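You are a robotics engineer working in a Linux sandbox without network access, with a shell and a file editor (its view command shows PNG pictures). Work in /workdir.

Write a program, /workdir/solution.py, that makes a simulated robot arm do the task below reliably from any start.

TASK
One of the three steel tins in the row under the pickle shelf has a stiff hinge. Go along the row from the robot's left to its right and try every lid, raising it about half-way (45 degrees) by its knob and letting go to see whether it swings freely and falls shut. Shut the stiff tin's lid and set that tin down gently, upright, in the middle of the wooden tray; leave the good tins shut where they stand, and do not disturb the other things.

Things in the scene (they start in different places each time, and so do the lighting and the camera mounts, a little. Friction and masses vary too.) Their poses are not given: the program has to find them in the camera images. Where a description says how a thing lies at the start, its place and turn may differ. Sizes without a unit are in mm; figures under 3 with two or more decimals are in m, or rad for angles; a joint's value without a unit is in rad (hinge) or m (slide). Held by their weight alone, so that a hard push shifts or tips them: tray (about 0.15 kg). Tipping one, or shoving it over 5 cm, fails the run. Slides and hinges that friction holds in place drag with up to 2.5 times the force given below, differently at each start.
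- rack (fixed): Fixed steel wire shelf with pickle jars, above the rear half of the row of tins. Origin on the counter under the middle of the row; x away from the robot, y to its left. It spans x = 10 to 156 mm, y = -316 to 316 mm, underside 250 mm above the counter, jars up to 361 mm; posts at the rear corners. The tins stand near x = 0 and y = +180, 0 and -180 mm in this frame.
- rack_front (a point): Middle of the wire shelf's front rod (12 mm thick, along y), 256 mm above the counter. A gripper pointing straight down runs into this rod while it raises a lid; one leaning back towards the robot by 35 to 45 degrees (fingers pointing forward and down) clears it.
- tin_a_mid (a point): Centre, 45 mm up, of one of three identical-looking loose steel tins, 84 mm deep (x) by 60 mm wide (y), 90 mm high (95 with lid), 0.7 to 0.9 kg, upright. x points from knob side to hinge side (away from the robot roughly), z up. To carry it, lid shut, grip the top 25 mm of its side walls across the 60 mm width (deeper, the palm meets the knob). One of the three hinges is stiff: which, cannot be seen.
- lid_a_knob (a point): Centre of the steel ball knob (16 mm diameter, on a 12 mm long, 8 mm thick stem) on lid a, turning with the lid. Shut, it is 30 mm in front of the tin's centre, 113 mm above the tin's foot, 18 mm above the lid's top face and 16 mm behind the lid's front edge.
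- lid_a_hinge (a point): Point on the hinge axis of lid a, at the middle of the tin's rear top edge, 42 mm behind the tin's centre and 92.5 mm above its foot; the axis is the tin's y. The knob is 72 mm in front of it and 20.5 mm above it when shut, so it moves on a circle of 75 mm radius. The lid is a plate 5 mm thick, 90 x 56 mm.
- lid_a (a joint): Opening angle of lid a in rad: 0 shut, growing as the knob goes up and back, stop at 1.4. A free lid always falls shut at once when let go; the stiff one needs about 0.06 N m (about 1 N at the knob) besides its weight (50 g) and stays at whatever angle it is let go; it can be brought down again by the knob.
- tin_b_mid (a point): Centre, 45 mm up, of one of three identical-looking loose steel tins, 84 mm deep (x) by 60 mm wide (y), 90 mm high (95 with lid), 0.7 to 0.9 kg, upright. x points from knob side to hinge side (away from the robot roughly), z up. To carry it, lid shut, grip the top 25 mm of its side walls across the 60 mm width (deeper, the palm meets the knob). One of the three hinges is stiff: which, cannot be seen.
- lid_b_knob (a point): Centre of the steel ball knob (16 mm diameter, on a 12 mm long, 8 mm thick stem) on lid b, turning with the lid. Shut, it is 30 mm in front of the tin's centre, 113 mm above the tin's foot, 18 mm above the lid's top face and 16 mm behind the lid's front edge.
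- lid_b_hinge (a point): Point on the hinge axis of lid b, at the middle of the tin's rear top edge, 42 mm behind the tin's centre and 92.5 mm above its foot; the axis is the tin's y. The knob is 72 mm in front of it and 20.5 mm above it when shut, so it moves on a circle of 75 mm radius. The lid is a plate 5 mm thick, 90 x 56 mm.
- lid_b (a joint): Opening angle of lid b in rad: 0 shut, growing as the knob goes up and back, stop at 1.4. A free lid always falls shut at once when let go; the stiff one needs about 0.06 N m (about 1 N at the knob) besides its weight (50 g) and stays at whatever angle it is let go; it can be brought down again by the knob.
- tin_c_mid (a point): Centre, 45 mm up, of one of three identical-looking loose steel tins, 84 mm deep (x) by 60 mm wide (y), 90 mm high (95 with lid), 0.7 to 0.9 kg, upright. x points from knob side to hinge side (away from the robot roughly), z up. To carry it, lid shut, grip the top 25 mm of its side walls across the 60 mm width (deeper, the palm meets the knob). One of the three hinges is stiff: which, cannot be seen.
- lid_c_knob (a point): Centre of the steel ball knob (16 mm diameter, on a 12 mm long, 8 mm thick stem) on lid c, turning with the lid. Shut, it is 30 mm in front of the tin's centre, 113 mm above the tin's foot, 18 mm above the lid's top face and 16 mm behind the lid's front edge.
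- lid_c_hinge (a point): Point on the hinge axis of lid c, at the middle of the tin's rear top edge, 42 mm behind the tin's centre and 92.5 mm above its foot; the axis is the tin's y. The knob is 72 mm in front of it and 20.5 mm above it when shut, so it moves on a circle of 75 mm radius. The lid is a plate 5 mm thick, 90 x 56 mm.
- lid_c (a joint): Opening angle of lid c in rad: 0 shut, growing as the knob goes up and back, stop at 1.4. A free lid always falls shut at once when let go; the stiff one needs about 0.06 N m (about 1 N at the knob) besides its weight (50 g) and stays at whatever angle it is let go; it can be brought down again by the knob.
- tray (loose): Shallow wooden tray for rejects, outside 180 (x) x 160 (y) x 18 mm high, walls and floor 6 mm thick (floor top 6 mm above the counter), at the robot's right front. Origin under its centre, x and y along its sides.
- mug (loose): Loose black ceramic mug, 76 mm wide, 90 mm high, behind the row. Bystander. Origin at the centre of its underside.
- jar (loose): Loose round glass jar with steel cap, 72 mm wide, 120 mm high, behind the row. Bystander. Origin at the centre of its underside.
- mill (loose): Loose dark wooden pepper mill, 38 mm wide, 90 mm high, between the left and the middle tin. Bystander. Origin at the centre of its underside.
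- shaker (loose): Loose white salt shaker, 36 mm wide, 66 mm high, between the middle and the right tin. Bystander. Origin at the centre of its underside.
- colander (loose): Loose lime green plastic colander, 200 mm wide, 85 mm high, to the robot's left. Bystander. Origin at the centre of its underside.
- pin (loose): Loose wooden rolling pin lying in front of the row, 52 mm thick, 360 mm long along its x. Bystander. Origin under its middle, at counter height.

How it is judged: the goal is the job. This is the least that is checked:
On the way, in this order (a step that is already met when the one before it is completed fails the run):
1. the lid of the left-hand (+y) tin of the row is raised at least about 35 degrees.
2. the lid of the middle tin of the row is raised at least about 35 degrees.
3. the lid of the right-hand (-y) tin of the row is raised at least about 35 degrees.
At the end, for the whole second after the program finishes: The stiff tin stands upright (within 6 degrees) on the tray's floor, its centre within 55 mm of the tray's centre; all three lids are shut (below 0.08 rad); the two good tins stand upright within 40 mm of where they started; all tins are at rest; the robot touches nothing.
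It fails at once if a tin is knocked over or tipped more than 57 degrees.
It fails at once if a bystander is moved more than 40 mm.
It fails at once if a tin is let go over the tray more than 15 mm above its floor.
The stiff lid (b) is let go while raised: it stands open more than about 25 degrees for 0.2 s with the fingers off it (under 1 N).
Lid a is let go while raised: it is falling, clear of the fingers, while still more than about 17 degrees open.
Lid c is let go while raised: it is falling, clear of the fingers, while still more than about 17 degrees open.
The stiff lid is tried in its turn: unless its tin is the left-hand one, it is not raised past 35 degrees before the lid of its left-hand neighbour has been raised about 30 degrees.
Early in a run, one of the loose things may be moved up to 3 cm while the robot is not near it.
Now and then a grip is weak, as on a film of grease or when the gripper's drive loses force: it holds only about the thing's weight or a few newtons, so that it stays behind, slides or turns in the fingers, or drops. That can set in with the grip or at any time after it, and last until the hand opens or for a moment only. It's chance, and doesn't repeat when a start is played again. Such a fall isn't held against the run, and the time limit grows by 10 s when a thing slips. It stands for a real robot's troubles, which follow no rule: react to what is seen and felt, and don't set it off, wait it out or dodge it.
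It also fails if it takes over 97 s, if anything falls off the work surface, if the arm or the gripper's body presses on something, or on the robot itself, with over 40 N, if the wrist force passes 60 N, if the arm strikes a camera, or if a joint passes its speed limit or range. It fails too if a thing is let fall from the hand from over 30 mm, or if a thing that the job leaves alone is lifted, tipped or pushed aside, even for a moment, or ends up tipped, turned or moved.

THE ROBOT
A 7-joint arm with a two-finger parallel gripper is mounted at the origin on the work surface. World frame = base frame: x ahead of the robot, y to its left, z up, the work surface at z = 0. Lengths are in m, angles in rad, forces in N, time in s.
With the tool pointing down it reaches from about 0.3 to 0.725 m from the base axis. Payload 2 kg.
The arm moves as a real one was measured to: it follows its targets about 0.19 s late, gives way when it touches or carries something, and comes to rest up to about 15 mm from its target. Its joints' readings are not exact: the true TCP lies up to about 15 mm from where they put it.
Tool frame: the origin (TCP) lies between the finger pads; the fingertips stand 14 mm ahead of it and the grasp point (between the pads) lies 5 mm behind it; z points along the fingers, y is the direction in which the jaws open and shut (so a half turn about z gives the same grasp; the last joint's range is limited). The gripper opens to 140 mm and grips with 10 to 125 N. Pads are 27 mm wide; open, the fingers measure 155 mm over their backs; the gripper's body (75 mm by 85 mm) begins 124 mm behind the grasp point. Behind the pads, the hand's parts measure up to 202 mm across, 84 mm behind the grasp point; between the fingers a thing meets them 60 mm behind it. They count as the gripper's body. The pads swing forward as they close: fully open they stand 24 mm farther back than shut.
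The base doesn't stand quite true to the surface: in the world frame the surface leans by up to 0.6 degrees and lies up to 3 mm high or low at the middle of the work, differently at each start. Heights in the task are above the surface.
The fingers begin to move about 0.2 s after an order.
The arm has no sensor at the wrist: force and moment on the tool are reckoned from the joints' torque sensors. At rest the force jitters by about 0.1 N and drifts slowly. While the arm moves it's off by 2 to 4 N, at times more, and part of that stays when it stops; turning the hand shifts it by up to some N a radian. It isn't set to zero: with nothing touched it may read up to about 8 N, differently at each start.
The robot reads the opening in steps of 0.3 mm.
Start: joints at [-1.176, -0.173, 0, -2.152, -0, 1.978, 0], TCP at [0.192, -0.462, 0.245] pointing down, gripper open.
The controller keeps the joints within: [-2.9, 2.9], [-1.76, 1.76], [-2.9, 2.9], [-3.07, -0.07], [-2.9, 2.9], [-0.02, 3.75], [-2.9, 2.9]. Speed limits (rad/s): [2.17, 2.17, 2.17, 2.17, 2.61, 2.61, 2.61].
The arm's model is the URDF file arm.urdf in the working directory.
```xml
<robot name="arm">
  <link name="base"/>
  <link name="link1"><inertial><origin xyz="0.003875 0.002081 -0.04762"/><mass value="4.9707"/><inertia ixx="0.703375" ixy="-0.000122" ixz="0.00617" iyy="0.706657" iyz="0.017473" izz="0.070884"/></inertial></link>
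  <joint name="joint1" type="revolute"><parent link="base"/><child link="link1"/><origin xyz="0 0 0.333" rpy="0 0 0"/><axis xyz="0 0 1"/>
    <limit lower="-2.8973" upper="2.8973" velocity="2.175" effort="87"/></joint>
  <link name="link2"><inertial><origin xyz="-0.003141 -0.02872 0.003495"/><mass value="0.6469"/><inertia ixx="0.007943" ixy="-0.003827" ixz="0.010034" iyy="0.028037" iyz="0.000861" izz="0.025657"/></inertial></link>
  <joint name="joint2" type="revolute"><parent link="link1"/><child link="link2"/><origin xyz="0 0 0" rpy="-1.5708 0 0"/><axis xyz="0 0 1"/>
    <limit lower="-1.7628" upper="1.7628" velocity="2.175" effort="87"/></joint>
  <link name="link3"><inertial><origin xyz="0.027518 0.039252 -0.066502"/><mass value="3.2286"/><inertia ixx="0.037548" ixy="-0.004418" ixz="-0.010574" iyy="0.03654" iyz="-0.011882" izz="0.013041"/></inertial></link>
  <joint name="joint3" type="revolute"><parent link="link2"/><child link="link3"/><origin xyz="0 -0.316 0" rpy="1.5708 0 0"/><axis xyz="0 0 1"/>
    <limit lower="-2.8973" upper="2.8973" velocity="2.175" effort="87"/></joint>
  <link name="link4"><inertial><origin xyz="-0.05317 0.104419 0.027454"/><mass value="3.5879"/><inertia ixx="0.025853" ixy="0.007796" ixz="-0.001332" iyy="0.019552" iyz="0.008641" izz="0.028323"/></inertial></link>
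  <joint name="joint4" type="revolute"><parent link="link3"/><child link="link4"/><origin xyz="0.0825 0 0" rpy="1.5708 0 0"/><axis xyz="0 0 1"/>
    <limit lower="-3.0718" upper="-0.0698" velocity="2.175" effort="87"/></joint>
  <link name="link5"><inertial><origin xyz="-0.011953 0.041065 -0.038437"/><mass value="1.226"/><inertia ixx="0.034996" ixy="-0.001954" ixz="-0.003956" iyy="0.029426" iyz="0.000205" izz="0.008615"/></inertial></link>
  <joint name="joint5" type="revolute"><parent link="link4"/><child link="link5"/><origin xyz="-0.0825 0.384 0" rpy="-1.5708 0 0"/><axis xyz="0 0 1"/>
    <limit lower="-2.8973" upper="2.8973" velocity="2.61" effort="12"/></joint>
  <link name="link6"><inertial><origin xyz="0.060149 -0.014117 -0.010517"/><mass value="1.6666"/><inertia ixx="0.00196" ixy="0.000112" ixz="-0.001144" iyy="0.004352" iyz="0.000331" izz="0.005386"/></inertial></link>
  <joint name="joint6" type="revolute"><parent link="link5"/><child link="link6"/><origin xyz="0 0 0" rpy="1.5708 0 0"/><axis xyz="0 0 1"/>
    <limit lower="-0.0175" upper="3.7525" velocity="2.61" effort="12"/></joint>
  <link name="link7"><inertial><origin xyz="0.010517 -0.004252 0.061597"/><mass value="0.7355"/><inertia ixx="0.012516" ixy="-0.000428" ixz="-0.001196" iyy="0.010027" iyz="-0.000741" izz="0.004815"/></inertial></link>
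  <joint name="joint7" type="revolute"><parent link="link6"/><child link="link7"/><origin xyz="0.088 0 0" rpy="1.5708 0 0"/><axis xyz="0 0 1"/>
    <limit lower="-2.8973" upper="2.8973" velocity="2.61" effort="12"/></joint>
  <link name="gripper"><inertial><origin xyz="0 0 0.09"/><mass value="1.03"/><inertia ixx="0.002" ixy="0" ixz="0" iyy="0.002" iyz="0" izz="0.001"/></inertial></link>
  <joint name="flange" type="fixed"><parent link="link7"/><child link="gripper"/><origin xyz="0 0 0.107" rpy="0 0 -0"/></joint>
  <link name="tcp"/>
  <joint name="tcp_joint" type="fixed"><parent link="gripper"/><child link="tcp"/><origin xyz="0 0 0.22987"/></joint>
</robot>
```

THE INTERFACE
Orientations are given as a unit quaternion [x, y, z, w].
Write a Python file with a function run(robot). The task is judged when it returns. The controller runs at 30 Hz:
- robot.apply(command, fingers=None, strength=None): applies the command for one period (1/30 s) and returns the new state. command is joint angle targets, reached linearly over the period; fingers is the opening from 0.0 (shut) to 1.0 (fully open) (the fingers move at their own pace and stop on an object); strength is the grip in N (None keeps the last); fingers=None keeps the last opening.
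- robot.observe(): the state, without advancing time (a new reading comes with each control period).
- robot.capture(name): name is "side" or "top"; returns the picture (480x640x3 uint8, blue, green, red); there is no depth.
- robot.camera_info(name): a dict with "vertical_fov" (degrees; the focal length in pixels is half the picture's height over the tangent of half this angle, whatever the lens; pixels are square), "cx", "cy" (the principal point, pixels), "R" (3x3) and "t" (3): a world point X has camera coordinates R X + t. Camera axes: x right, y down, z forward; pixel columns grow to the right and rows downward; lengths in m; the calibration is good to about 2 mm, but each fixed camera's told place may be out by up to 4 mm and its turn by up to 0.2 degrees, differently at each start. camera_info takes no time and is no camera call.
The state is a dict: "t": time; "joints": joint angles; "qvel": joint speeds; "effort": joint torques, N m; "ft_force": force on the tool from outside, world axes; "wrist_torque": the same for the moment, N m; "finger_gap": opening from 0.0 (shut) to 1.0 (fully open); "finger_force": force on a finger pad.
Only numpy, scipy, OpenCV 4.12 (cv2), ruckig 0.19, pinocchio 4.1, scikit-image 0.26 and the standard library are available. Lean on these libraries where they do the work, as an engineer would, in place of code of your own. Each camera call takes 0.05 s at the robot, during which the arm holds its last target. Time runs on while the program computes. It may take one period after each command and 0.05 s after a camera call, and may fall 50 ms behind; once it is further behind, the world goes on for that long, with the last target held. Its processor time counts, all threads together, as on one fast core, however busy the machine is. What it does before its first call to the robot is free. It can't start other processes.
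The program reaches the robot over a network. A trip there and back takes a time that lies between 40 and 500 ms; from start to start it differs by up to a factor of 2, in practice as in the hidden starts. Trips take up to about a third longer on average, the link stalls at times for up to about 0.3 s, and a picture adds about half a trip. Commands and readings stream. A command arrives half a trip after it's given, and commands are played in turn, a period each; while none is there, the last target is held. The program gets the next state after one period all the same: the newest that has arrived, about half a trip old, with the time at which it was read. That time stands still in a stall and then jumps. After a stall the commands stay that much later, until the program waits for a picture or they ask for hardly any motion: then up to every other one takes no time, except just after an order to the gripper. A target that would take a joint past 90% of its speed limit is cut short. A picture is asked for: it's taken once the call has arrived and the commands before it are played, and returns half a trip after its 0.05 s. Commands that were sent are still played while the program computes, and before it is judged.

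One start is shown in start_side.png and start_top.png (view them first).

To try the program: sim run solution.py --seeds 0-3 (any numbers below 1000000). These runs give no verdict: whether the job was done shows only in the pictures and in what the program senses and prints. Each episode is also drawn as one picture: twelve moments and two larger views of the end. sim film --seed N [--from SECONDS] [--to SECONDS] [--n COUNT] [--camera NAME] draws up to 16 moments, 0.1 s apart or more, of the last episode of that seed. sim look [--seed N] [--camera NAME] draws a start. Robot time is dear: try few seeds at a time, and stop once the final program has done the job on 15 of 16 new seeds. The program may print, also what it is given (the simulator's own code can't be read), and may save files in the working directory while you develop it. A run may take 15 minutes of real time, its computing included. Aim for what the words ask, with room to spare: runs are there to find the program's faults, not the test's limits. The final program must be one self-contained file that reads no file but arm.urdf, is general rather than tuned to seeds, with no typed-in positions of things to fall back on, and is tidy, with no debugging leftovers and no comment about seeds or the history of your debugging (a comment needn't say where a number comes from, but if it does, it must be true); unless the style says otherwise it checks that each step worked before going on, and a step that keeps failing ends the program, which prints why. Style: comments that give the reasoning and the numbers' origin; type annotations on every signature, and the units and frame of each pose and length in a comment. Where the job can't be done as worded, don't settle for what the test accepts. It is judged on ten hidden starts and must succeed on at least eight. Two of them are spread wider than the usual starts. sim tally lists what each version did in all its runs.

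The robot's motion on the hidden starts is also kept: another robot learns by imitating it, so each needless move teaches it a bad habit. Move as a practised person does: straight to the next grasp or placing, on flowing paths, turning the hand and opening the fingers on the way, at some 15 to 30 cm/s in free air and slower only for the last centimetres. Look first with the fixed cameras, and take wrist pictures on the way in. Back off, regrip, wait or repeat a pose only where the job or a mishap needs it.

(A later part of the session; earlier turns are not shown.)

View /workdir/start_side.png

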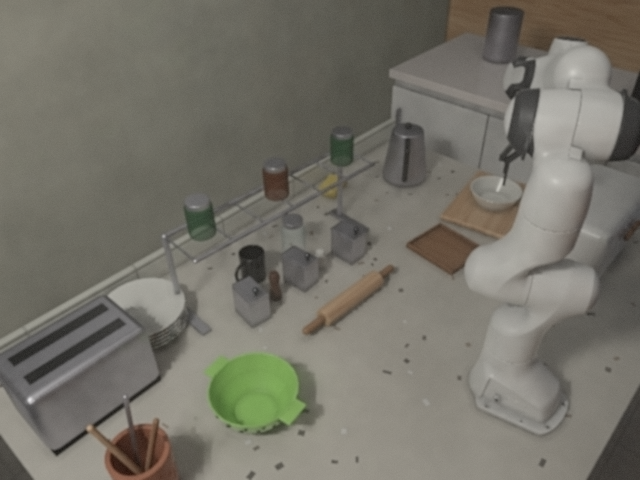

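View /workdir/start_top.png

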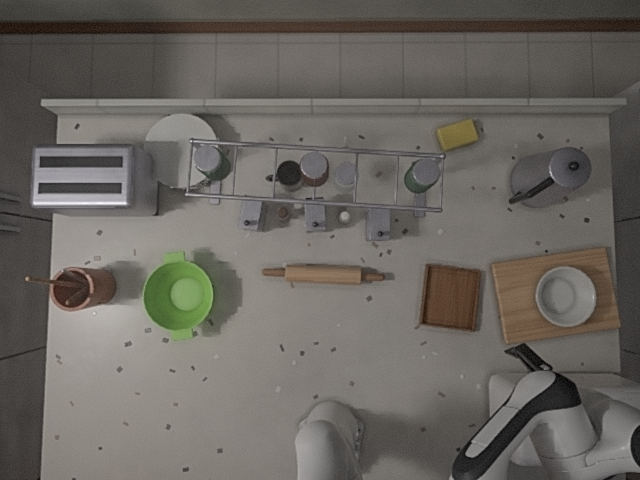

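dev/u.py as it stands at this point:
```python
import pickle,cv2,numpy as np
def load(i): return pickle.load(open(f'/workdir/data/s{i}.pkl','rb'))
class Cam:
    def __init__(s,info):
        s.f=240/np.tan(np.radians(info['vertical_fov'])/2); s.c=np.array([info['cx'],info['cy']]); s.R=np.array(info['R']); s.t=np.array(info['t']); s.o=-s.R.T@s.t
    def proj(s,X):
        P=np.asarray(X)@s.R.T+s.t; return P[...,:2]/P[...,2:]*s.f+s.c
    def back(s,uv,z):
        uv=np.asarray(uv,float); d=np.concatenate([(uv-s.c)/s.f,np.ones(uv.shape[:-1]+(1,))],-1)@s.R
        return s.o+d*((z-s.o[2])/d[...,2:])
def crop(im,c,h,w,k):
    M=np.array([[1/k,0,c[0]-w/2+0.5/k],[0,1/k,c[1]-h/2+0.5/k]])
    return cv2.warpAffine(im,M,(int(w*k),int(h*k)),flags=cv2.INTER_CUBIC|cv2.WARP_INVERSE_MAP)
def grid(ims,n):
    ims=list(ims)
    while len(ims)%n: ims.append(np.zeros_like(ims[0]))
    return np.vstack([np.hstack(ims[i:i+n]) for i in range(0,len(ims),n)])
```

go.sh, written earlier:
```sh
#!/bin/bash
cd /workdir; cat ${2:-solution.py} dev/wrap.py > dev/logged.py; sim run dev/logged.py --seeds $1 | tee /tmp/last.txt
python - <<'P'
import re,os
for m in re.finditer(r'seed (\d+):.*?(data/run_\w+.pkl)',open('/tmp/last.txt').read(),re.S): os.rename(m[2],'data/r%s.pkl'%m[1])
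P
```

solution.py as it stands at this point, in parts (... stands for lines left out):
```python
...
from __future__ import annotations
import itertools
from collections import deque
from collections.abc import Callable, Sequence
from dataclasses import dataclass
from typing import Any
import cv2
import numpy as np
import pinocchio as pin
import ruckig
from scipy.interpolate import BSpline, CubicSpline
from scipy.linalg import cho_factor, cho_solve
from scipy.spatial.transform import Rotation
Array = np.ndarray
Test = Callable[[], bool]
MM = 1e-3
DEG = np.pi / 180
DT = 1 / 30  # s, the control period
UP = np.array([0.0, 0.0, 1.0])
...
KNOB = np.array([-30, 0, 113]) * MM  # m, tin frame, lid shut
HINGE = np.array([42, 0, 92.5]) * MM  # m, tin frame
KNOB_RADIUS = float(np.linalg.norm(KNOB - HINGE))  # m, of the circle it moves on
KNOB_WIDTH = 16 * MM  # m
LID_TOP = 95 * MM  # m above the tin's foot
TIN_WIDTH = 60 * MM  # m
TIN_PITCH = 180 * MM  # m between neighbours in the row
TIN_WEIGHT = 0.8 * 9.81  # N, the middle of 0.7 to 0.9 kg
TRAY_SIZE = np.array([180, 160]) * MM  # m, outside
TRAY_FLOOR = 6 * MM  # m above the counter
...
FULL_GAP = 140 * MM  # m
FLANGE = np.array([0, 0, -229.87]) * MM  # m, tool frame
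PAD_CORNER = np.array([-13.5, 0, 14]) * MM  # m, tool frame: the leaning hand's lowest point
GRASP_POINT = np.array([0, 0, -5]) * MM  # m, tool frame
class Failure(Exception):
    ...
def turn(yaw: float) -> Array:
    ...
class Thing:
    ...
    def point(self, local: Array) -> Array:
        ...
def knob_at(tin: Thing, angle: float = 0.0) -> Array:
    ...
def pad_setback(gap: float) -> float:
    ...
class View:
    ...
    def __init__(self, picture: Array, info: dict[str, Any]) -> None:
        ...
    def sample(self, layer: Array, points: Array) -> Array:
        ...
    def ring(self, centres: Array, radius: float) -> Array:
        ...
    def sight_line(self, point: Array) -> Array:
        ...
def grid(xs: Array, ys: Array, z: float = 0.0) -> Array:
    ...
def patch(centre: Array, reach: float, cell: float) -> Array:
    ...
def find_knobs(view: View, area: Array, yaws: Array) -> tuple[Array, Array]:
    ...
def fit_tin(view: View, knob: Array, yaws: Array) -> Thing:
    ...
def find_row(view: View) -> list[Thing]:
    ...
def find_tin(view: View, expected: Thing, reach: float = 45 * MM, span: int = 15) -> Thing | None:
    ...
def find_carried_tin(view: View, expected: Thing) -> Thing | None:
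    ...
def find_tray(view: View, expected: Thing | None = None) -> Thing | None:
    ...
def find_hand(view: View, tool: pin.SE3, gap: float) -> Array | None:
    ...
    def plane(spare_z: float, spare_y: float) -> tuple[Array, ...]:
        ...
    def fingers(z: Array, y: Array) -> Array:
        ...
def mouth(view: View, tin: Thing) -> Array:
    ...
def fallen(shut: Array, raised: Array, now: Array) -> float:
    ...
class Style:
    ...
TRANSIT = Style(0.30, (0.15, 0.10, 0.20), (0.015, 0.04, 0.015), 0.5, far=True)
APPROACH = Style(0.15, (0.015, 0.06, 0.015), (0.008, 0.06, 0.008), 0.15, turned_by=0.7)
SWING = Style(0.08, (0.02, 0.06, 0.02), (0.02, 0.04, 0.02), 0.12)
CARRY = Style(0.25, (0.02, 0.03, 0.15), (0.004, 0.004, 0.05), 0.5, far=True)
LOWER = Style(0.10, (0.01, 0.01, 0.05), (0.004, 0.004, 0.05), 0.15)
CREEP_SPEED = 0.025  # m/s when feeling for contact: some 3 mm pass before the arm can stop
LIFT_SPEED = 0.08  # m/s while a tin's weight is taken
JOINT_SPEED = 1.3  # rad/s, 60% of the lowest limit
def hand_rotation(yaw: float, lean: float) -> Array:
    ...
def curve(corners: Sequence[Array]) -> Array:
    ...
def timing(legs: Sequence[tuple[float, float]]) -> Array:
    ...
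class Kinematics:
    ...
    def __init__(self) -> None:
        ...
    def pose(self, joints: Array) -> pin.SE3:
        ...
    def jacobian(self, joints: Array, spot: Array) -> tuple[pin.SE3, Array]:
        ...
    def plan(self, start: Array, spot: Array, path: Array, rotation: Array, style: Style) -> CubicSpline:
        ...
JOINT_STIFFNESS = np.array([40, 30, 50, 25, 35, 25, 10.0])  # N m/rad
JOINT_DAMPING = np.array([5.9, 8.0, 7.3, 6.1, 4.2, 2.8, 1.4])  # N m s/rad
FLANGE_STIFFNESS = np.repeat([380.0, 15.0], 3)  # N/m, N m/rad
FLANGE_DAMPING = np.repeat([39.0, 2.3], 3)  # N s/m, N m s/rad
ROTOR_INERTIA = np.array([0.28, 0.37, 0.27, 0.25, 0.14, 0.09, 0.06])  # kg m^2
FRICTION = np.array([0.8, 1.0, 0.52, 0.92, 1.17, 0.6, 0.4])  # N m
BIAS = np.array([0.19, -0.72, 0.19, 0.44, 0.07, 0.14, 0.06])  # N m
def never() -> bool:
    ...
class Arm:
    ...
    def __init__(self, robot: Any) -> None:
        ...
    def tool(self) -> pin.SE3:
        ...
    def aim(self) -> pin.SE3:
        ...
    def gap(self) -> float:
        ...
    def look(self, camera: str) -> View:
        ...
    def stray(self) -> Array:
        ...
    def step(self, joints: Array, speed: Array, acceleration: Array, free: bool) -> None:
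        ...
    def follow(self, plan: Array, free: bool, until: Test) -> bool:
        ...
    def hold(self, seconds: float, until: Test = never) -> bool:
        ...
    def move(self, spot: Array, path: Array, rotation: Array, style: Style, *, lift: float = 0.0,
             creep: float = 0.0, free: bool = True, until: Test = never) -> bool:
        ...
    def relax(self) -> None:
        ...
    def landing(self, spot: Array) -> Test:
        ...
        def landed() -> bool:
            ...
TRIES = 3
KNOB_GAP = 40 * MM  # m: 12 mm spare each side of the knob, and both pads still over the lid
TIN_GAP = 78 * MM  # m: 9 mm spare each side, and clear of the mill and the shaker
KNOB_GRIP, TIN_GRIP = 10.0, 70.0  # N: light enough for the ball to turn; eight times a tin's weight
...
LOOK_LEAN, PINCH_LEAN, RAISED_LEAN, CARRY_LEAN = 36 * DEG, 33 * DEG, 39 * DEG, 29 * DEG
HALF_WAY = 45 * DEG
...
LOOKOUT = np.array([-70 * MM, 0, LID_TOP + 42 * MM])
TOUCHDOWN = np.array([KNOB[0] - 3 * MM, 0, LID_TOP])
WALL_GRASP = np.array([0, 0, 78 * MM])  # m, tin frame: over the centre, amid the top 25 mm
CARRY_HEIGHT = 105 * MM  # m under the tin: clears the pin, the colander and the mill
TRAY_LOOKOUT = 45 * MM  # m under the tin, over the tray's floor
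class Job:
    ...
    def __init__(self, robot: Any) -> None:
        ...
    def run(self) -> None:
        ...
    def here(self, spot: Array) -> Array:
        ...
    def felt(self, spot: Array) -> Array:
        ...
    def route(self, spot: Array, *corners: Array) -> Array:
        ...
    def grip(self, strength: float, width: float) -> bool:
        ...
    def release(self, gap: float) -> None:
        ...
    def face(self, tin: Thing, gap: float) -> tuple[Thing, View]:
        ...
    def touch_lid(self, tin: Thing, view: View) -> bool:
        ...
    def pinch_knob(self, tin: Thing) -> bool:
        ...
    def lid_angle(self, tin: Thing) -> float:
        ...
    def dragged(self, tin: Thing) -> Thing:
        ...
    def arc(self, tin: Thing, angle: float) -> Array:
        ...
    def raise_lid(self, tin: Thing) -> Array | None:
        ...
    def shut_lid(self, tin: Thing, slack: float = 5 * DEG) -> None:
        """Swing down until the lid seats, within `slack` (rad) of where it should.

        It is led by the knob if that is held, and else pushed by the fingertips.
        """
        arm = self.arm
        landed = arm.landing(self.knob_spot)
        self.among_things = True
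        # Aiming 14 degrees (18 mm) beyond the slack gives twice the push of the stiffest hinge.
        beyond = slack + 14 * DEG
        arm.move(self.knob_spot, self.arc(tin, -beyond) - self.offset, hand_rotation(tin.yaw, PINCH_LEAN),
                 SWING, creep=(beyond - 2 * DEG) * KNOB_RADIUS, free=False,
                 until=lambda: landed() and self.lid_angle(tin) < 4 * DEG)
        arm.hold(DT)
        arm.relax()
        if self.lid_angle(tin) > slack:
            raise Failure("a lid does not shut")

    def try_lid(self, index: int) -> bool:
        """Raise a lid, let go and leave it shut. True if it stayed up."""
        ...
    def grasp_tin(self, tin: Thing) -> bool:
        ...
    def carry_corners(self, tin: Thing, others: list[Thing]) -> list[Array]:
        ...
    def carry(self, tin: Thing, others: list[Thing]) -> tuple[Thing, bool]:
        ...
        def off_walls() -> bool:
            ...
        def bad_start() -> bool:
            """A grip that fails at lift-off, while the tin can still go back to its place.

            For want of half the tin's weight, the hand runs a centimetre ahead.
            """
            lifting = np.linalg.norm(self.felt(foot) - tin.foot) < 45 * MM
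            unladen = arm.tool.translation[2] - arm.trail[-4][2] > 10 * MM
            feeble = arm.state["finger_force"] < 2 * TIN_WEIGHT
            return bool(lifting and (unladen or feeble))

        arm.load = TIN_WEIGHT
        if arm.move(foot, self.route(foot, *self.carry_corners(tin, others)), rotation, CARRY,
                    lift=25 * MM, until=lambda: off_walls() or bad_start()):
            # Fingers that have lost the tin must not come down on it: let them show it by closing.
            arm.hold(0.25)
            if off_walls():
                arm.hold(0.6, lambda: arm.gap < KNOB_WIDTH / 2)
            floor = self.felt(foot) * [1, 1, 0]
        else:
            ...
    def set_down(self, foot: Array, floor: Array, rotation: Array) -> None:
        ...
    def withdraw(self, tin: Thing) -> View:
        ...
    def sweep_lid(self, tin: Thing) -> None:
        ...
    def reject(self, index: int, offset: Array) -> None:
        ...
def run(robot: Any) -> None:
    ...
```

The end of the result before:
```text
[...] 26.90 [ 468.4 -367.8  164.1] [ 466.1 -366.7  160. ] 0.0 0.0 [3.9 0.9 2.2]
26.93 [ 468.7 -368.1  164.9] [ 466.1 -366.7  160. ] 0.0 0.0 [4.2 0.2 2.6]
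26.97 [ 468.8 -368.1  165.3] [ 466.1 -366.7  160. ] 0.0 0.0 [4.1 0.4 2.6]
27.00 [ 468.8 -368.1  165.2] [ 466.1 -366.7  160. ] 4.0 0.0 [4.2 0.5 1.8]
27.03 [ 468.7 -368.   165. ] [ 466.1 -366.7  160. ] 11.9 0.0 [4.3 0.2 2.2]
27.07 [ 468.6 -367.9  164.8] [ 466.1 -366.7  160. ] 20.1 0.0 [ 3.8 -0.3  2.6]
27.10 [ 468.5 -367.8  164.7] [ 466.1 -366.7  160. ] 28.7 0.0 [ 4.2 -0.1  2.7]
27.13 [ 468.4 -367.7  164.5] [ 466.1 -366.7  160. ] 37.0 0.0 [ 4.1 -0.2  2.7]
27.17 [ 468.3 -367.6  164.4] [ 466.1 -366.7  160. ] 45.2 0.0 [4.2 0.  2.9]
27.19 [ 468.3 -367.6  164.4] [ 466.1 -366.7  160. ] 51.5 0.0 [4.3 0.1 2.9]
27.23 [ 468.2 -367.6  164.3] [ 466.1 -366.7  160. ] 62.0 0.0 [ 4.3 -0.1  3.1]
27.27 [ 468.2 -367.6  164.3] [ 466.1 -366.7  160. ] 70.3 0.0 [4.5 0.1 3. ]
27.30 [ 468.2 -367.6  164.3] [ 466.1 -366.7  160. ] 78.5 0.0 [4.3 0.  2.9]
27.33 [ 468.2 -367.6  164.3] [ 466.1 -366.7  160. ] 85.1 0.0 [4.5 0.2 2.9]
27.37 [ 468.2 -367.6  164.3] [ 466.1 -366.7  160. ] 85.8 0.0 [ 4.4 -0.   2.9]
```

```bash
cd /workdir && python - <<'E'
s=open('solution.py').read()
def rep(a,b):
    global s
    assert s.count(a)==1,a
    s=s.replace(a,b)
rep('''        if self.lid_angle(tin) > slack:
            raise Failure("a lid does not shut")
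''','''        if self.lid_angle(tin) > slack:
            raise Failure("a lid does not shut")
        if self.lid_angle(tin) < -15 * DEG:  # 20 mm too low
            raise Failure("no lid is felt where it should be: its tin must have fallen over")
''')
open('solution.py','w').write(s)
E
(cat solution.py dev/fault.py; echo "_faults(set(),{1:0.27, 2:0.07})") > /tmp/x.py; dev/go.sh 8 /tmp/x.py
```

```text
seed 8: ran (29.2 s, 0.11 s of it while the program computed)
  peaks (forces smoothed over 0.04 s; joint_speed as a share of its limit): {'wrist_N': 9.75, 'joint_speed': 0.5}
  printed:
      0.3 row [[566.0, 287.0, 2], [564.0, 108.0, 1], [576.0, -77.0, -2]] tray [ 432. -362.] 0
      4.2 tin (array([0., 0.]), 0.0)
      4.2 hand [-6.7 -5.3]
      5.7 touch True [-6.5 -4.7 -3.5] [ 0.1 -0.1  0. ]
      6.2 pinch True [-3.3  0.1  1.2] 14.2 11.9
      7.7 raise True 45.7 [-1.4 -1.8]
      8.4 fallen 0.85  ab 0.364 bc 0.316 ac 0.055
     10.0 tin (array([-0.5,  0. ]), 0.0)
     10.0 hand [-0.   1.5]
     11.3 touch True [-6.5 -3.1 -3.8] [-0.1  0.   0. ]
     11.8 pinch True [-3.1 -0.1  2. ] 14.2 11.9
     13.4 raise True 46.1 [-2.5 -1.3]
     14.0 fallen 0.87  ab 0.324 bc 0.285 ac 0.042
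     15.8 tin (array([0. , 0.5]), 1.0)
     15.8 hand [-0.5  6.5]
     17.1 touch True [-6.9  3.2 -5. ] [0.1 0.3 0. ]
     17.6 pinch True [-3.6 -0.5  1.4] 14.2 12.0
     19.5 raise True 47.4 [-2.3  0.6]
     20.2 fallen 0.08  ab 0.211 bc 0.020 ac 0.222
     22.1 shut -0.0
     24.2 grasp True 57.8 75.6
      fault starts 25.4
     26.9 carry False [23.8 72.7 -6. ] [-6.9  3.2 -5. ]
     27.9 tin None
    Stopped: the tin that was carried is not seen upright.
    FORCE DROP 25.6917 75.01977407505365 6.980651468038559
    data/run_fe6b2d.pkl
seed 8 drawn, picture: /workdir/pics/film_37_8.png
1 run
```

```bash
cd /workdir && sim film --seed 8 --from 25.5 --to 28 --n 12 --camera top; python - <<'E'
import sys; sys.path[:0]=['dev','.']
from u import *
d=pickle.load(open('data/r8.pkl','rb')); c=Cam(d['top']); p=d['pics'][-1]
cv2.imwrite('/tmp/b.png',cv2.convertScaleAbs(crop(p[1],c.proj([.46,-.26,.05]),160,200,5),alpha=1.4))
E
```

View /tmp/b.png

```text
picture: /workdir/pics/part_2_8.png
```

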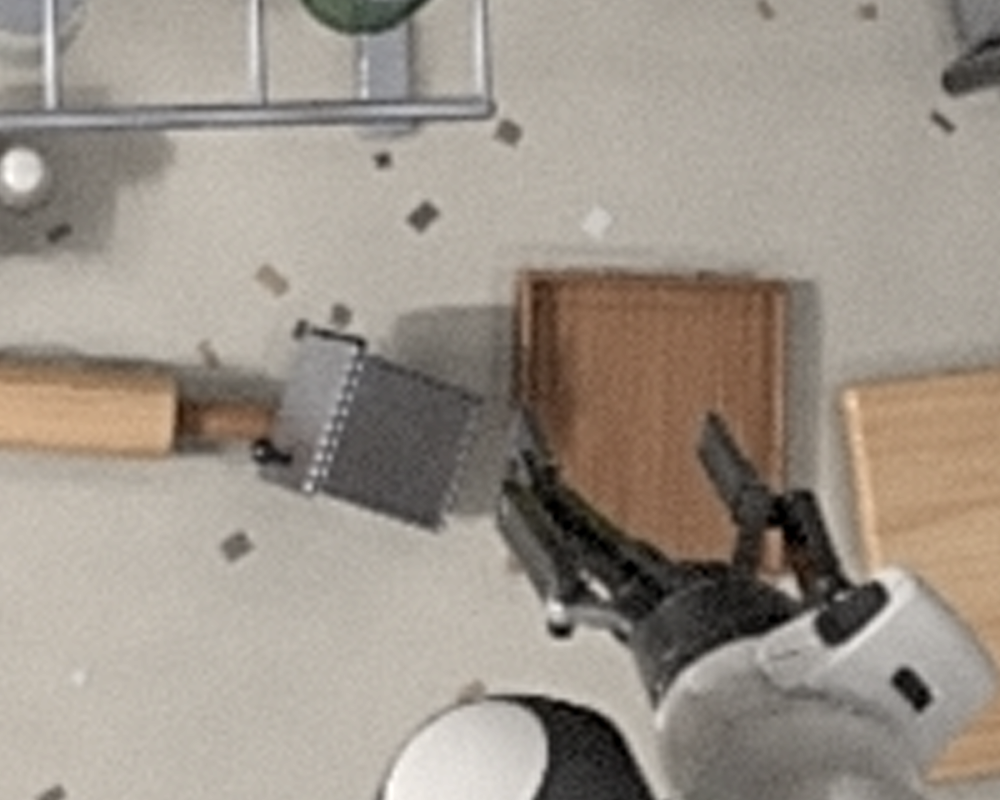

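View /workdir/pics/part_2_8.png

```bash
cd /workdir && sim film --seed 8 --from 25.6 --to 26.3 --n 8 --camera side;  python - <<'E'
import sys; sys.path[:0]=['dev','.']
from u import *; import solution as S
np.set_printoptions(precision=1,suppress=True,linewidth=200)
d=pickle.load(open('data/r8.pkl','rb')); K=S.Kinematics()
for l in d['log']:
    if 25.5<l['t']<26.4: print('%.2f'%l['t'],K.pose(np.array(l['joints'])).translation*1e3,K.pose(l['ref']).translation*1e3,'%.1f %.1f'%(l['finger_gap']*140,l['finger_force']),np.array(l['ft_force']))
E
```

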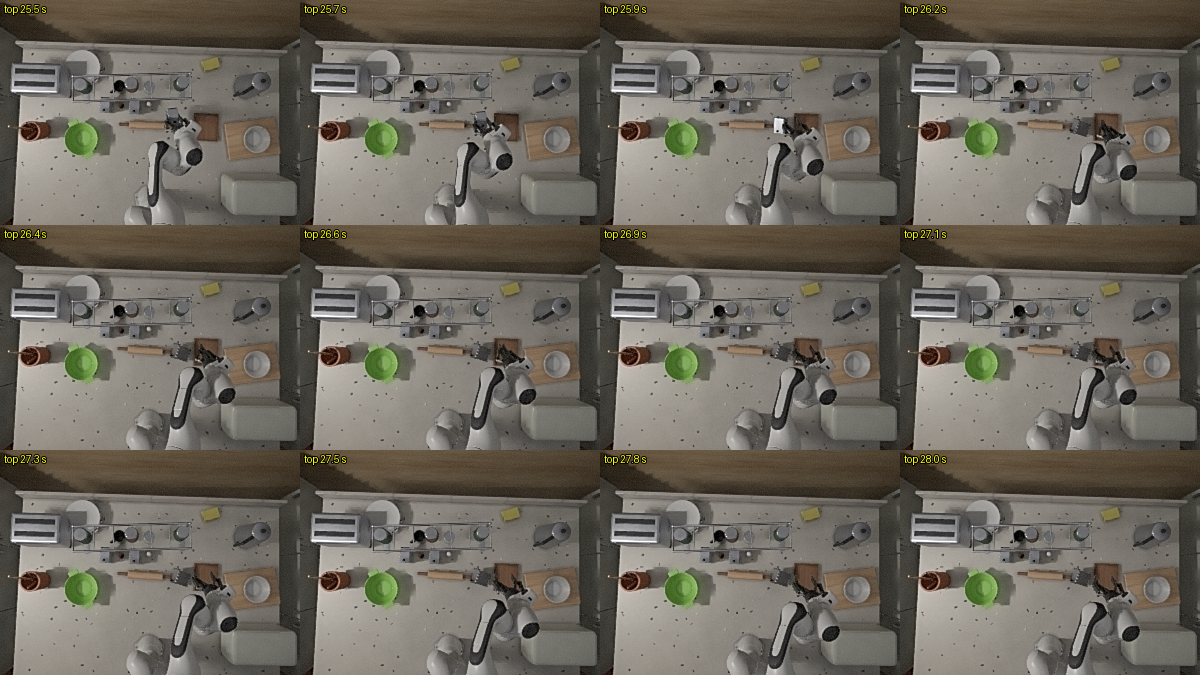

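```text
picture: /workdir/pics/part_3_8.png
25.52 [ 508.6 -128.   183.4] [ 495.2 -160.8  183.2] 57.8 75.0 [ 6.4  4.2 -4.9]
25.57 [ 503.9 -137.5  182.6] [ 492.8 -168.8  183.4] 57.8 75.0 [ 4.6 -0.2 -4.8]
25.59 [ 501.5 -143.4  182.2] [ 490.5 -176.8  183.6] 57.8 75.0 [ 6.2  1.1 -4.9]
25.63 [ 497.8 -153.5  181.9] [ 488.4 -184.9  183.7] 57.8 75.0 [ 6.9  0.4 -5.7]
25.67 [ 495.1 -161.5  181.8] [ 486.4 -193.   183.9] 57.8 75.0 [ 6.7  0.8 -5.9]
25.69 [ 493.2 -167.5  181.8] [ 484.5 -201.1  184.1] 60.1 7.0 [ 4.2  1.6 -1.5]
25.73 [ 491.8 -176.1  183.1] [ 482.7 -209.3  184.3] 62.7 0.0 [5.2 1.6 0.3]
25.77 [ 491.6 -187.1  186.9] [ 481.  -217.5  184.5] 63.0 0.0 [4.7 3.4 0.5]
25.79 [ 491.7 -193.8  189.7] [ 479.4 -225.7  184.7] 63.0 0.0 [4.6 2.2 1.8]
25.83 [ 491.7 -204.9  194.4] [ 477.9 -233.9  184.9] 63.0 0.0 [6.  0.6 2.1]
25.87 [ 491.5 -213.6  197.8] [ 476.4 -242.1  185.1] 63.0 0.0 [7.1 1.1 2.7]
25.90 [ 490.9 -222.2  200.8] [ 475.  -250.4  185.2] 63.0 0.0 [6.9 2.5 2.9]
25.93 [ 490.  -230.6  203.2] [ 473.5 -258.6  185.1] 59.1 0.0 [6.1 1.5 4.9]
25.97 [ 488.9 -239.   205.2] [ 472.1 -266.8  184.8] 51.1 0.0 [6.7 1.4 5.6]
26.00 [ 487.6 -247.3  206.5] [ 472.1 -266.8  184.8] 42.9 0.0 [4.9 0.5 5.8]
26.03 [ 486.2 -255.6  207.4] [ 472.1 -266.8  184.8] 34.3 0.0 [4.8 0.1 4.7]
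26.07 [ 484.6 -264.   207.8] [ 472.1 -266.8  184.8] 26.1 0.0 [4.1 0.1 4.7]
26.10 [ 483.  -272.2  207.6] [ 472.1 -266.8  184.8] 17.8 0.0 [3.7 0.6 5.4]
26.13 [ 481.3 -280.   207.1] [ 472.1 -266.8  184.8] 9.6 0.0 [ 5.2 -0.9  4.5]
26.17 [ 479.4 -286.   206. ] [ 472.1 -266.8  184.8] 1.6 0.0 [ 4.3 -2.8  4.3]
26.20 [ 478.2 -288.7  204.8] [ 472.1 -266.8  184.8] 0.3 0.0 [ 5.  -1.9  3.6]
26.23 [ 478.  -288.8  203.9] [ 472.1 -266.8  184.8] 0.0 0.0 [4.9 0.5 2.7]
26.27 [ 478.5 -287.7  203.5] [ 472.1 -266.8  184.8] 0.0 0.0 [ 5.6 -0.9  3.1]
26.30 [ 479.5 -286.1  203.5] [ 478.5 -287.7  203.5] 0.0 0.0 [ 6.3 -0.8  4.1]
26.33 [ 480.6 -284.3  203.5] [ 478.5 -287.7  203.5] 0.0 0.0 [ 7.1 -0.5  3.4]
26.37 [ 481.7 -282.4  203.5] [ 478.5 -287.7  203.5] 0.0 0.0 [ 8.1 -0.7  3.9]
```

```bash
cd /workdir && python - <<'E'
s=open('solution.py').read()
def rep(a,b):
    global s
    assert s.count(a)==1,a
    s=s.replace(a,b)
rep('''            # Fingers that have lost the tin must not come down on it: let them show it by closing.
            arm.hold(0.25)
            if off_walls():
                arm.hold(0.6, lambda: arm.gap < KNOB_WIDTH / 2)
            floor = self.felt(foot) * [1, 1, 0]
''','''            floor = self.felt(foot) * [1, 1, 0]  # a dropped tin lands about here; the hand runs on
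            # Fingers that have lost the tin must not come down on it: let them show it by closing.
            arm.hold(0.25)
            if off_walls():
                arm.hold(0.6, lambda: arm.gap < KNOB_WIDTH / 2)
            if arm.gap > KNOB_WIDTH / 2:
                floor = self.felt(foot) * [1, 1, 0]
''')
open('solution.py','w').write(s)
E
(cat solution.py dev/fault.py; echo "_faults(set(),{1:0.085})") > /tmp/x.py; dev/go.sh 8 /tmp/x.py
```

```text
seed 8: ran (34.41 s, 0.11 s of it while the program computed)
  peaks (forces smoothed over 0.04 s; joint_speed as a share of its limit): {'wrist_N': 9.75, 'joint_speed': 0.5}
  printed:
      0.3 row [[566.0, 287.0, 2], [564.0, 108.0, 1], [576.0, -77.0, -2]] tray [ 432. -362.] 0
      4.2 tin (array([0., 0.]), 0.0)
      4.2 hand [-6.7 -5.3]
      5.7 touch True [-6.5 -4.7 -3.5] [ 0.1 -0.1  0. ]
      6.2 pinch True [-3.3  0.1  1.2] 14.2 11.9
      7.7 raise True 45.7 [-1.4 -1.8]
      8.4 fallen 0.85  ab 0.364 bc 0.316 ac 0.055
     10.0 tin (array([-0.5,  0. ]), 0.0)
     10.0 hand [-0.   1.5]
     11.3 touch True [-6.5 -3.1 -3.8] [-0.1  0.   0. ]
     11.8 pinch True [-3.1 -0.1  2. ] 14.2 11.9
     13.4 raise True 46.1 [-2.5 -1.3]
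     14.0 fallen 0.87  ab 0.324 bc 0.285 ac 0.042
     15.8 tin (array([0. , 0.5]), 1.0)
     15.8 hand [-0.5  6.5]
     17.1 touch True [-6.9  3.2 -5. ] [0.1 0.3 0. ]
     17.6 pinch True [-3.6 -0.5  1.4] 14.2 12.0
     19.5 raise True 47.4 [-2.3  0.6]
     20.2 fallen 0.08  ab 0.211 bc 0.020 ac 0.222
     22.1 shut -0.0
     24.2 grasp True 57.8 75.6
      fault starts 26.1667
     27.6 carry False [11.2 -7.3 -6. ] [-6.9  3.2 -5. ]
     28.6 tin (array([ -3.4, -10.5]), np.float64(2.0))
     29.6 tin (array([-0.5,  0. ]), 0.0)
     29.6 hand [6.6 5.7]
     31.9 shut 1.0
    The stiff tin is shut and stands in the tray.
    FORCE DROP 26.4583 75.04348967811666 6.979672238230705
    data/run_fe6b2d.pkl
seed 8 drawn, picture: /workdir/pics/film_38_8.png
1 run
```

View /workdir/pics/film_38_8.png

```bash
cd /workdir && sed -n '/^    def raise_lid/,$p' solution.py; awk 'length>110{print FILENAME":"FNR": "length}' solution.py; python -m pyflakes solution.py 2>&1 | head; python - <<'E'
import ast,re
s=open('/workdir/solution.py').read(); t=ast.parse(s)
for n in ast.walk(t):
    if isinstance(n,ast.FunctionDef):
        if n.returns is None or any(a.annotation is None and a.arg!='self' for a in n.args.args+n.args.kwonlyargs): print('annot',n.name)
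        if not ast.get_docstring(n): print('nodoc',n.name,n.lineno)
        if len(re.findall(r'\b'+n.name+r'\b',s))<2: print('unused',n.name)
for m in set(re.findall(r'\b[A-Z][A-Z_]{2,}\b',s)):
    if len(re.findall(r'\b'+m+r'\b',s))<2: print('once',m)
E
```

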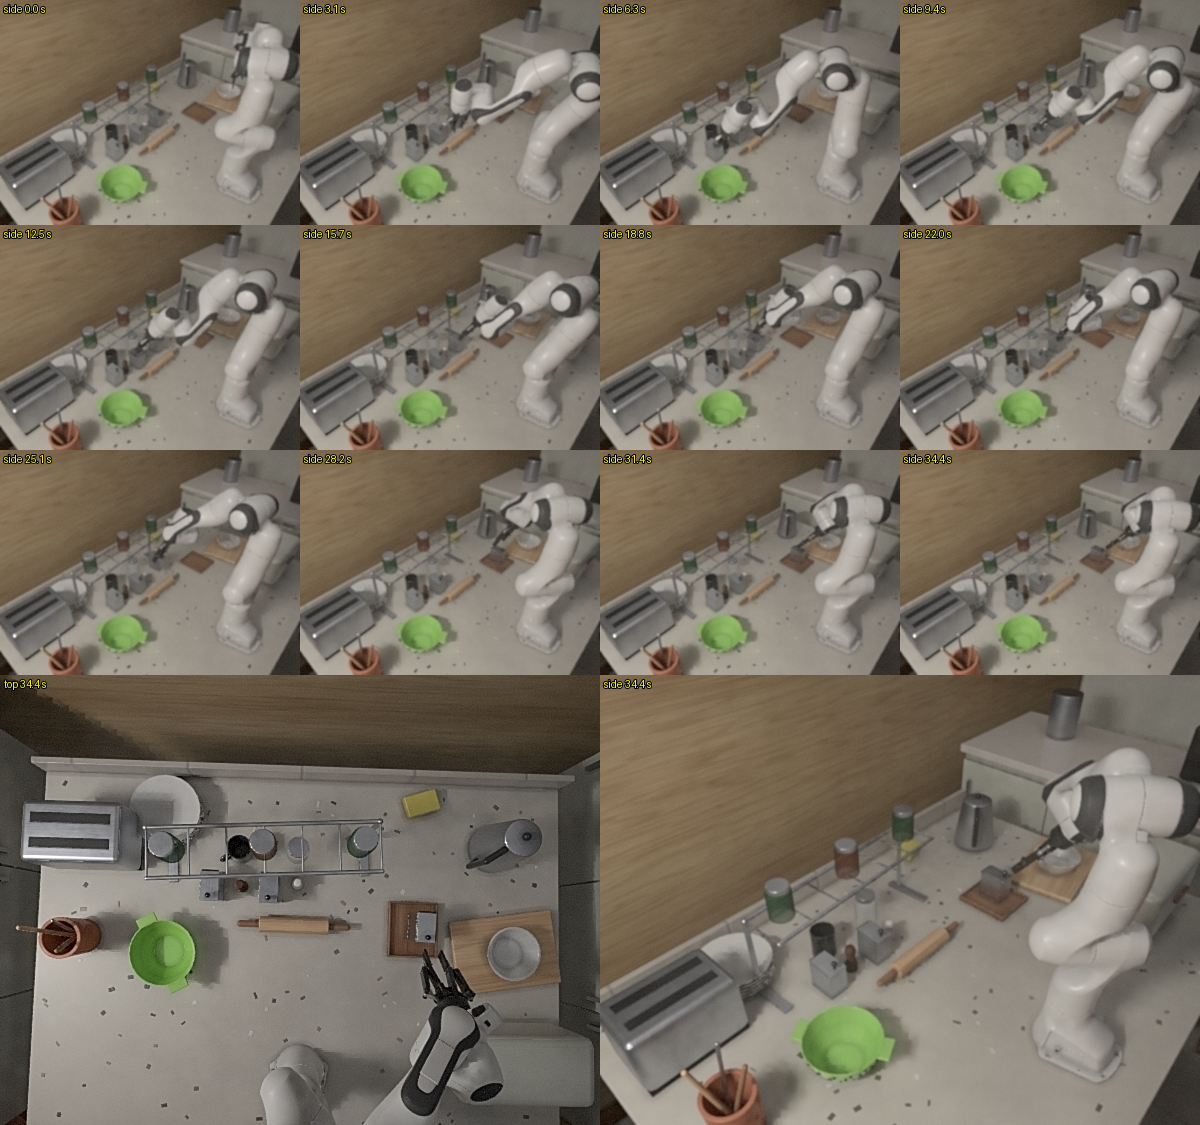

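```text
    def raise_lid(self, tin: Thing) -> Array | None:
        """Raise the pinched knob half-way. Returns the look of the open mouth; None if it slipped.

        A stiff hinge holds the soft arm back by a centimetre, so the path runs on past
        half-way and the readings end the move. It runs on upwards rather than round, and
        keeps just outside the circle, as a push towards the hinge would slide the tin.
        """
        arm = self.arm
        path = self.arc(tin, HALF_WAY)
        outwards = (path - tin.point(HINGE)) / KNOB_RADIUS
        path += 1.5 * MM * outwards * np.linspace(0, 1, len(path))[:, None]
        path = np.vstack([path, path[-1] + turn(tin.yaw) @ [12 * MM, 0, 19 * MM]])
        arm.move(self.knob_spot, path - self.offset, hand_rotation(tin.yaw, RAISED_LEAN), SWING,
                 creep=27 * MM, free=False,
                 until=lambda: self.lid_angle(tin) > HALF_WAY - 2 * DEG or arm.gap < KNOB_WIDTH / 2)
        arm.hold(2 * DT)
        view = arm.look("side")
        raised = arm.gap > KNOB_WIDTH / 2 and self.lid_angle(tin) > HALF_WAY - 4 * DEG
        return mouth(view, tin) if raised else None

    def shut_lid(self, tin: Thing, slack: float = 5 * DEG) -> None:
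        """Swing down until the lid seats, within `slack` (rad) of where it should.

        It is led by the knob if that is held, and else pushed by the fingertips.
        """
        arm = self.arm
        landed = arm.landing(self.knob_spot)
        self.among_things = True
        # Aiming 14 degrees (18 mm) beyond the slack gives twice the push of the stiffest hinge.
        beyond = slack + 14 * DEG
        arm.move(self.knob_spot, self.arc(tin, -beyond) - self.offset, hand_rotation(tin.yaw, PINCH_LEAN),
                 SWING, creep=(beyond - 2 * DEG) * KNOB_RADIUS, free=False,
                 until=lambda: landed() and self.lid_angle(tin) < 4 * DEG)
        arm.hold(DT)
        arm.relax()
        if self.lid_angle(tin) > slack:
            raise Failure("a lid does not shut")
        if self.lid_angle(tin) < -15 * DEG:  # 20 mm too low
            raise Failure("no lid is felt where it should be: its tin must have fallen over")

    def try_lid(self, index: int) -> bool:
        """Raise a lid, let go and leave it shut. True if it stayed up."""
        arm, tin, on_lid = self.arm, self.row[index], False
        for _ in range(TRIES + 1):
            if not on_lid:
                tin, view = self.face(tin, KNOB_GAP)
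                self.row[index] = tin
                if not self.touch_lid(tin, view):
                    continue
            on_lid = self.pinch_knob(tin)
            if not on_lid:
                self.release(KNOB_GAP)
                continue
            raised = self.raise_lid(tin)
            if raised is not None:
                self.release(KNOB_GAP)
                arm.hold(0.1)  # a free lid needs little more than this to fall
                share = fallen(self.shut_mouths[index], raised, mouth(arm.look("side"), tin))
                # Unless it has plainly fallen, feel for the knob: a lid left up would be struck.
                if share < 0.55 and self.grip(KNOB_GRIP, KNOB_WIDTH):
                    tin = self.dragged(tin)
                    self.shut_lid(tin)
                    self.row[index] = self.dragged(tin)
                    self.release(TIN_GAP if index == len(self.row) - 1 else KNOB_GAP)
                    return True
                if share > 0.35:
                    self.among_things = False
                    return False
            # The knob has slipped and the lid may stand ajar: sweep it shut and start again.
            self.release(KNOB_GAP)
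            self.shut_lid(tin)
        raise Failure(f"lid {index + 1} from the left could not be raised and let go")

    def grasp_tin(self, tin: Thing) -> bool:
        """Slide the open fingers down the tin's side walls and grip."""
        arm = self.arm
        spot = GRASP_POINT - [0, 0, pad_setback(TIN_WIDTH)]
        target, rotation = tin.point(WALL_GRASP), hand_rotation(tin.yaw, CARRY_LEAN)
        line_up = [] if self.among_things else [target - 65 * MM * rotation[:, 2]]
        self.among_things = True
        if arm.move(spot, self.route(spot, *line_up, target), rotation, APPROACH, creep=5 * MM,
                    until=lambda: arm.state["finger_force"] > 3.0):  # a pad has met something
            return False
        return self.grip(TIN_GRIP, TIN_WIDTH)

    def carry_corners(self, tin: Thing, others: list[Thing]) -> list[Array]:
        """The way (m, world) for the tin's foot: up, out from under the shelf, along, down."""
        left, right = self.row[0].foot, self.row[-1].foot
        along = (right - left) / np.linalg.norm(right - left)
        inwards = np.cross(UP, along)
        # The lane is set by the knobs to be passed, the only things too tall to go over:
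        # 85 mm is a knob's radius, the tin's half diagonal and 25 mm to spare.
        passed = [other for other in others if (other.foot - tin.foot) @ along > 0]
        lane = min([knob_at(other) @ inwards - 85 * MM for other in passed] + [left @ inwards - 90 * MM])
        out, beside = (max(0.0, place @ inwards - lane) * inwards for place in (tin.foot, self.tray.foot))
        high = CARRY_HEIGHT * UP
        corners = [tin.foot + high - 0.1 * out]
        if out.any():
            corners.append(tin.foot + high - out + 30 * MM * along)
        if np.linalg.norm(beside) > 10 * MM:  # the tray lies beyond the lane: come at it from the front
            corners.append(self.tray.foot + high - beside)
        return [*corners, self.tray.foot + high, self.tray.foot + TRAY_LOOKOUT * UP]

    def carry(self, tin: Thing, others: list[Thing]) -> tuple[Thing, bool]:
        """Take the gripped tin to the tray and let go of it there, or set it down if it slips.

        Returns where it should now stand, and whether it got there held by its walls.
        """
        arm = self.arm
        foot = arm.tool.actInv(tin.foot - self.offset)  # m, tool frame
        upright, gap, trim = arm.tool.rotation, arm.gap, arm.trim
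        yaw = tin.yaw + (self.tray.yaw - tin.yaw + 45 * DEG) % (90 * DEG) - 45 * DEG  # square to the tray
        rotation = turn(yaw - tin.yaw) @ upright

        def off_walls() -> bool:
            """The lid, the next thing that the pads could hold, is 4 mm narrower than the tin."""
            return arm.gap < gap - 2.5 * MM

        def bad_start() -> bool:
            """A grip that fails at lift-off, while the tin can still go back to its place.

            For want of half the tin's weight, the hand runs a centimetre ahead.
            """
            lifting = np.linalg.norm(self.felt(foot) - tin.foot) < 45 * MM
            unladen = arm.tool.translation[2] - arm.trail[-4][2] > 10 * MM
            feeble = arm.state["finger_force"] < 2 * TIN_WEIGHT
            return bool(lifting and (unladen or feeble))

        arm.load = TIN_WEIGHT
        if arm.move(foot, self.route(foot, *self.carry_corners(tin, others)), rotation, CARRY,
                    lift=25 * MM, until=lambda: off_walls() or bad_start()):
            floor = self.felt(foot) * [1, 1, 0]  # a dropped tin lands about here; the hand runs on
            # Fingers that have lost the tin must not come down on it: let them show it by closing.
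            arm.hold(0.25)
            if off_walls():
                arm.hold(0.6, lambda: arm.gap < KNOB_WIDTH / 2)
            if arm.gap > KNOB_WIDTH / 2:
                floor = self.felt(foot) * [1, 1, 0]
        else:
            # The wrist has swung round, so the readings' error has changed: sight the tin itself.
            arm.hold(DT)
            seen = find_carried_tin(arm.look("top"), Thing(self.felt(foot), yaw))
            if seen is not None:
                self.offset = self.offset + seen.foot - self.felt(foot)
            floor = self.tray.foot
        if arm.gap > KNOB_WIDTH / 2:
            self.set_down(foot, floor, arm.aim.rotation)
        intact = not off_walls()
        turned = arm.tool.rotation @ upright.T
        arm.load, arm.trim = 0.0, trim
        self.release(TIN_GAP + 8 * MM)
        return Thing(floor, tin.yaw + np.arctan2(turned[1, 0], turned[0, 0])), intact

    def set_down(self, foot: Array, floor: Array, rotation: Array) -> None:
        """Lower the tin's `foot` (m, tool) until it is felt to land at about `floor` (m, world)."""
        arm = self.arm
        landed = arm.landing(foot)
        above = floor + 0.5 * max(self.here(foot)[2] - floor[2], 0.0) * UP
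        # 30 mm past the floor covers the doubt in height and the stretch needed to feel it.
        # By then the tin is down even if weak fingers slide on without feeling it land.
        arm.move(foot, self.route(foot, above, floor - 30 * MM * UP), rotation, LOWER, creep=46 * MM,
                 until=lambda: landed() or arm.gap < KNOB_WIDTH / 2)

    def withdraw(self, tin: Thing) -> View:
        """Draw the open hand back off a tin, out of the top camera's way, and look."""
        arm = self.arm
        here, back = self.here(PAD_CORNER), -arm.aim.rotation[:, 2]
        rise = max(tin.foot[2] + LOOKOUT[2] + 10 * MM - here[2], 30 * MM)  # m
        clear = here + rise / back[2] * back
        arm.move(PAD_CORNER, self.route(PAD_CORNER, clear, clear + 30 * MM * back * [1, 1, 0] / back[2]),
                 arm.aim.rotation, APPROACH)
        self.among_things = False
        return arm.look("top")

    def sweep_lid(self, tin: Thing) -> None:
        """Push a lid shut from above, in case the pads plucked it open as they slid off."""
        arm = self.arm
        arm.opening = KNOB_GAP
        over_edge = tin.point(np.array([-50, 0, 210]) * MM)  # clears the lid's edge at any angle
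        arm.move(self.knob_spot, self.route(self.knob_spot, over_edge, knob_at(tin, 50 * DEG)),
                 hand_rotation(tin.yaw, RAISED_LEAN), TRANSIT)
        self.shut_lid(tin, slack=15 * DEG)  # the tin may stand on the tray's rim

    def reject(self, index: int, offset: Array) -> None:
        """Set the tin in the tray's middle; `offset` (m) is the one found at its lid."""
        tin, others = self.row[index], self.row[:index] + self.row[index + 1:]
        self.offset = offset
        at_hand = index == len(self.row) - 1  # the open fingers are still at its knob
        for _ in range(TRIES + 1):
            if not at_hand:
                tin = self.face(tin, TIN_GAP)[0]
            at_hand = False
            if not self.grasp_tin(tin):
                self.release(TIN_GAP)
                continue
            expected, intact = self.carry(tin, others)
            view = self.withdraw(expected)
            if intact:
                seen = find_tin(view, expected)
            elif np.linalg.norm(expected.foot - tin.foot) < 20 * MM:
                seen = tin  # it stayed behind; if its lid is ajar, the knob would misplace it
            else:
                seen = find_tin(view, expected, reach=90 * MM, span=60)
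                seen = seen and self.face(seen, KNOB_GAP)[0]
            if seen is None:
                raise Failure("the tin that was carried is not seen upright")
            tin = seen
            centred = np.linalg.norm((tin.foot - self.tray.foot)[:2]) < 30 * MM
            if not intact:
                self.sweep_lid(tin)
                if centred:
                    self.withdraw(tin)
            if centred:
                return
        raise Failure("the stiff tin could not be carried to the tray")


def run(robot: Any) -> None:
    """Do the job, or print why it had to stop."""
    try:
        Job(robot).run()
    except Failure as failure:
        print(f"Stopped: {failure}.")
    else:
        print("The stiff tin is shut and stands in the tray.")
solution.py:398: 111
solution.py:431: 117
solution.py:535: 111
solution.py:718: 112
nodoc never 466
nodoc __init__ 104
nodoc __init__ 383
nodoc __init__ 478
nodoc __init__ 621
nodoc landed 588
once INTER_CUBIC
once LOCAL_WORLD_ALIGNED
once URDF
once BORDER_REPLICATE
once BORDER_CONSTANT
```

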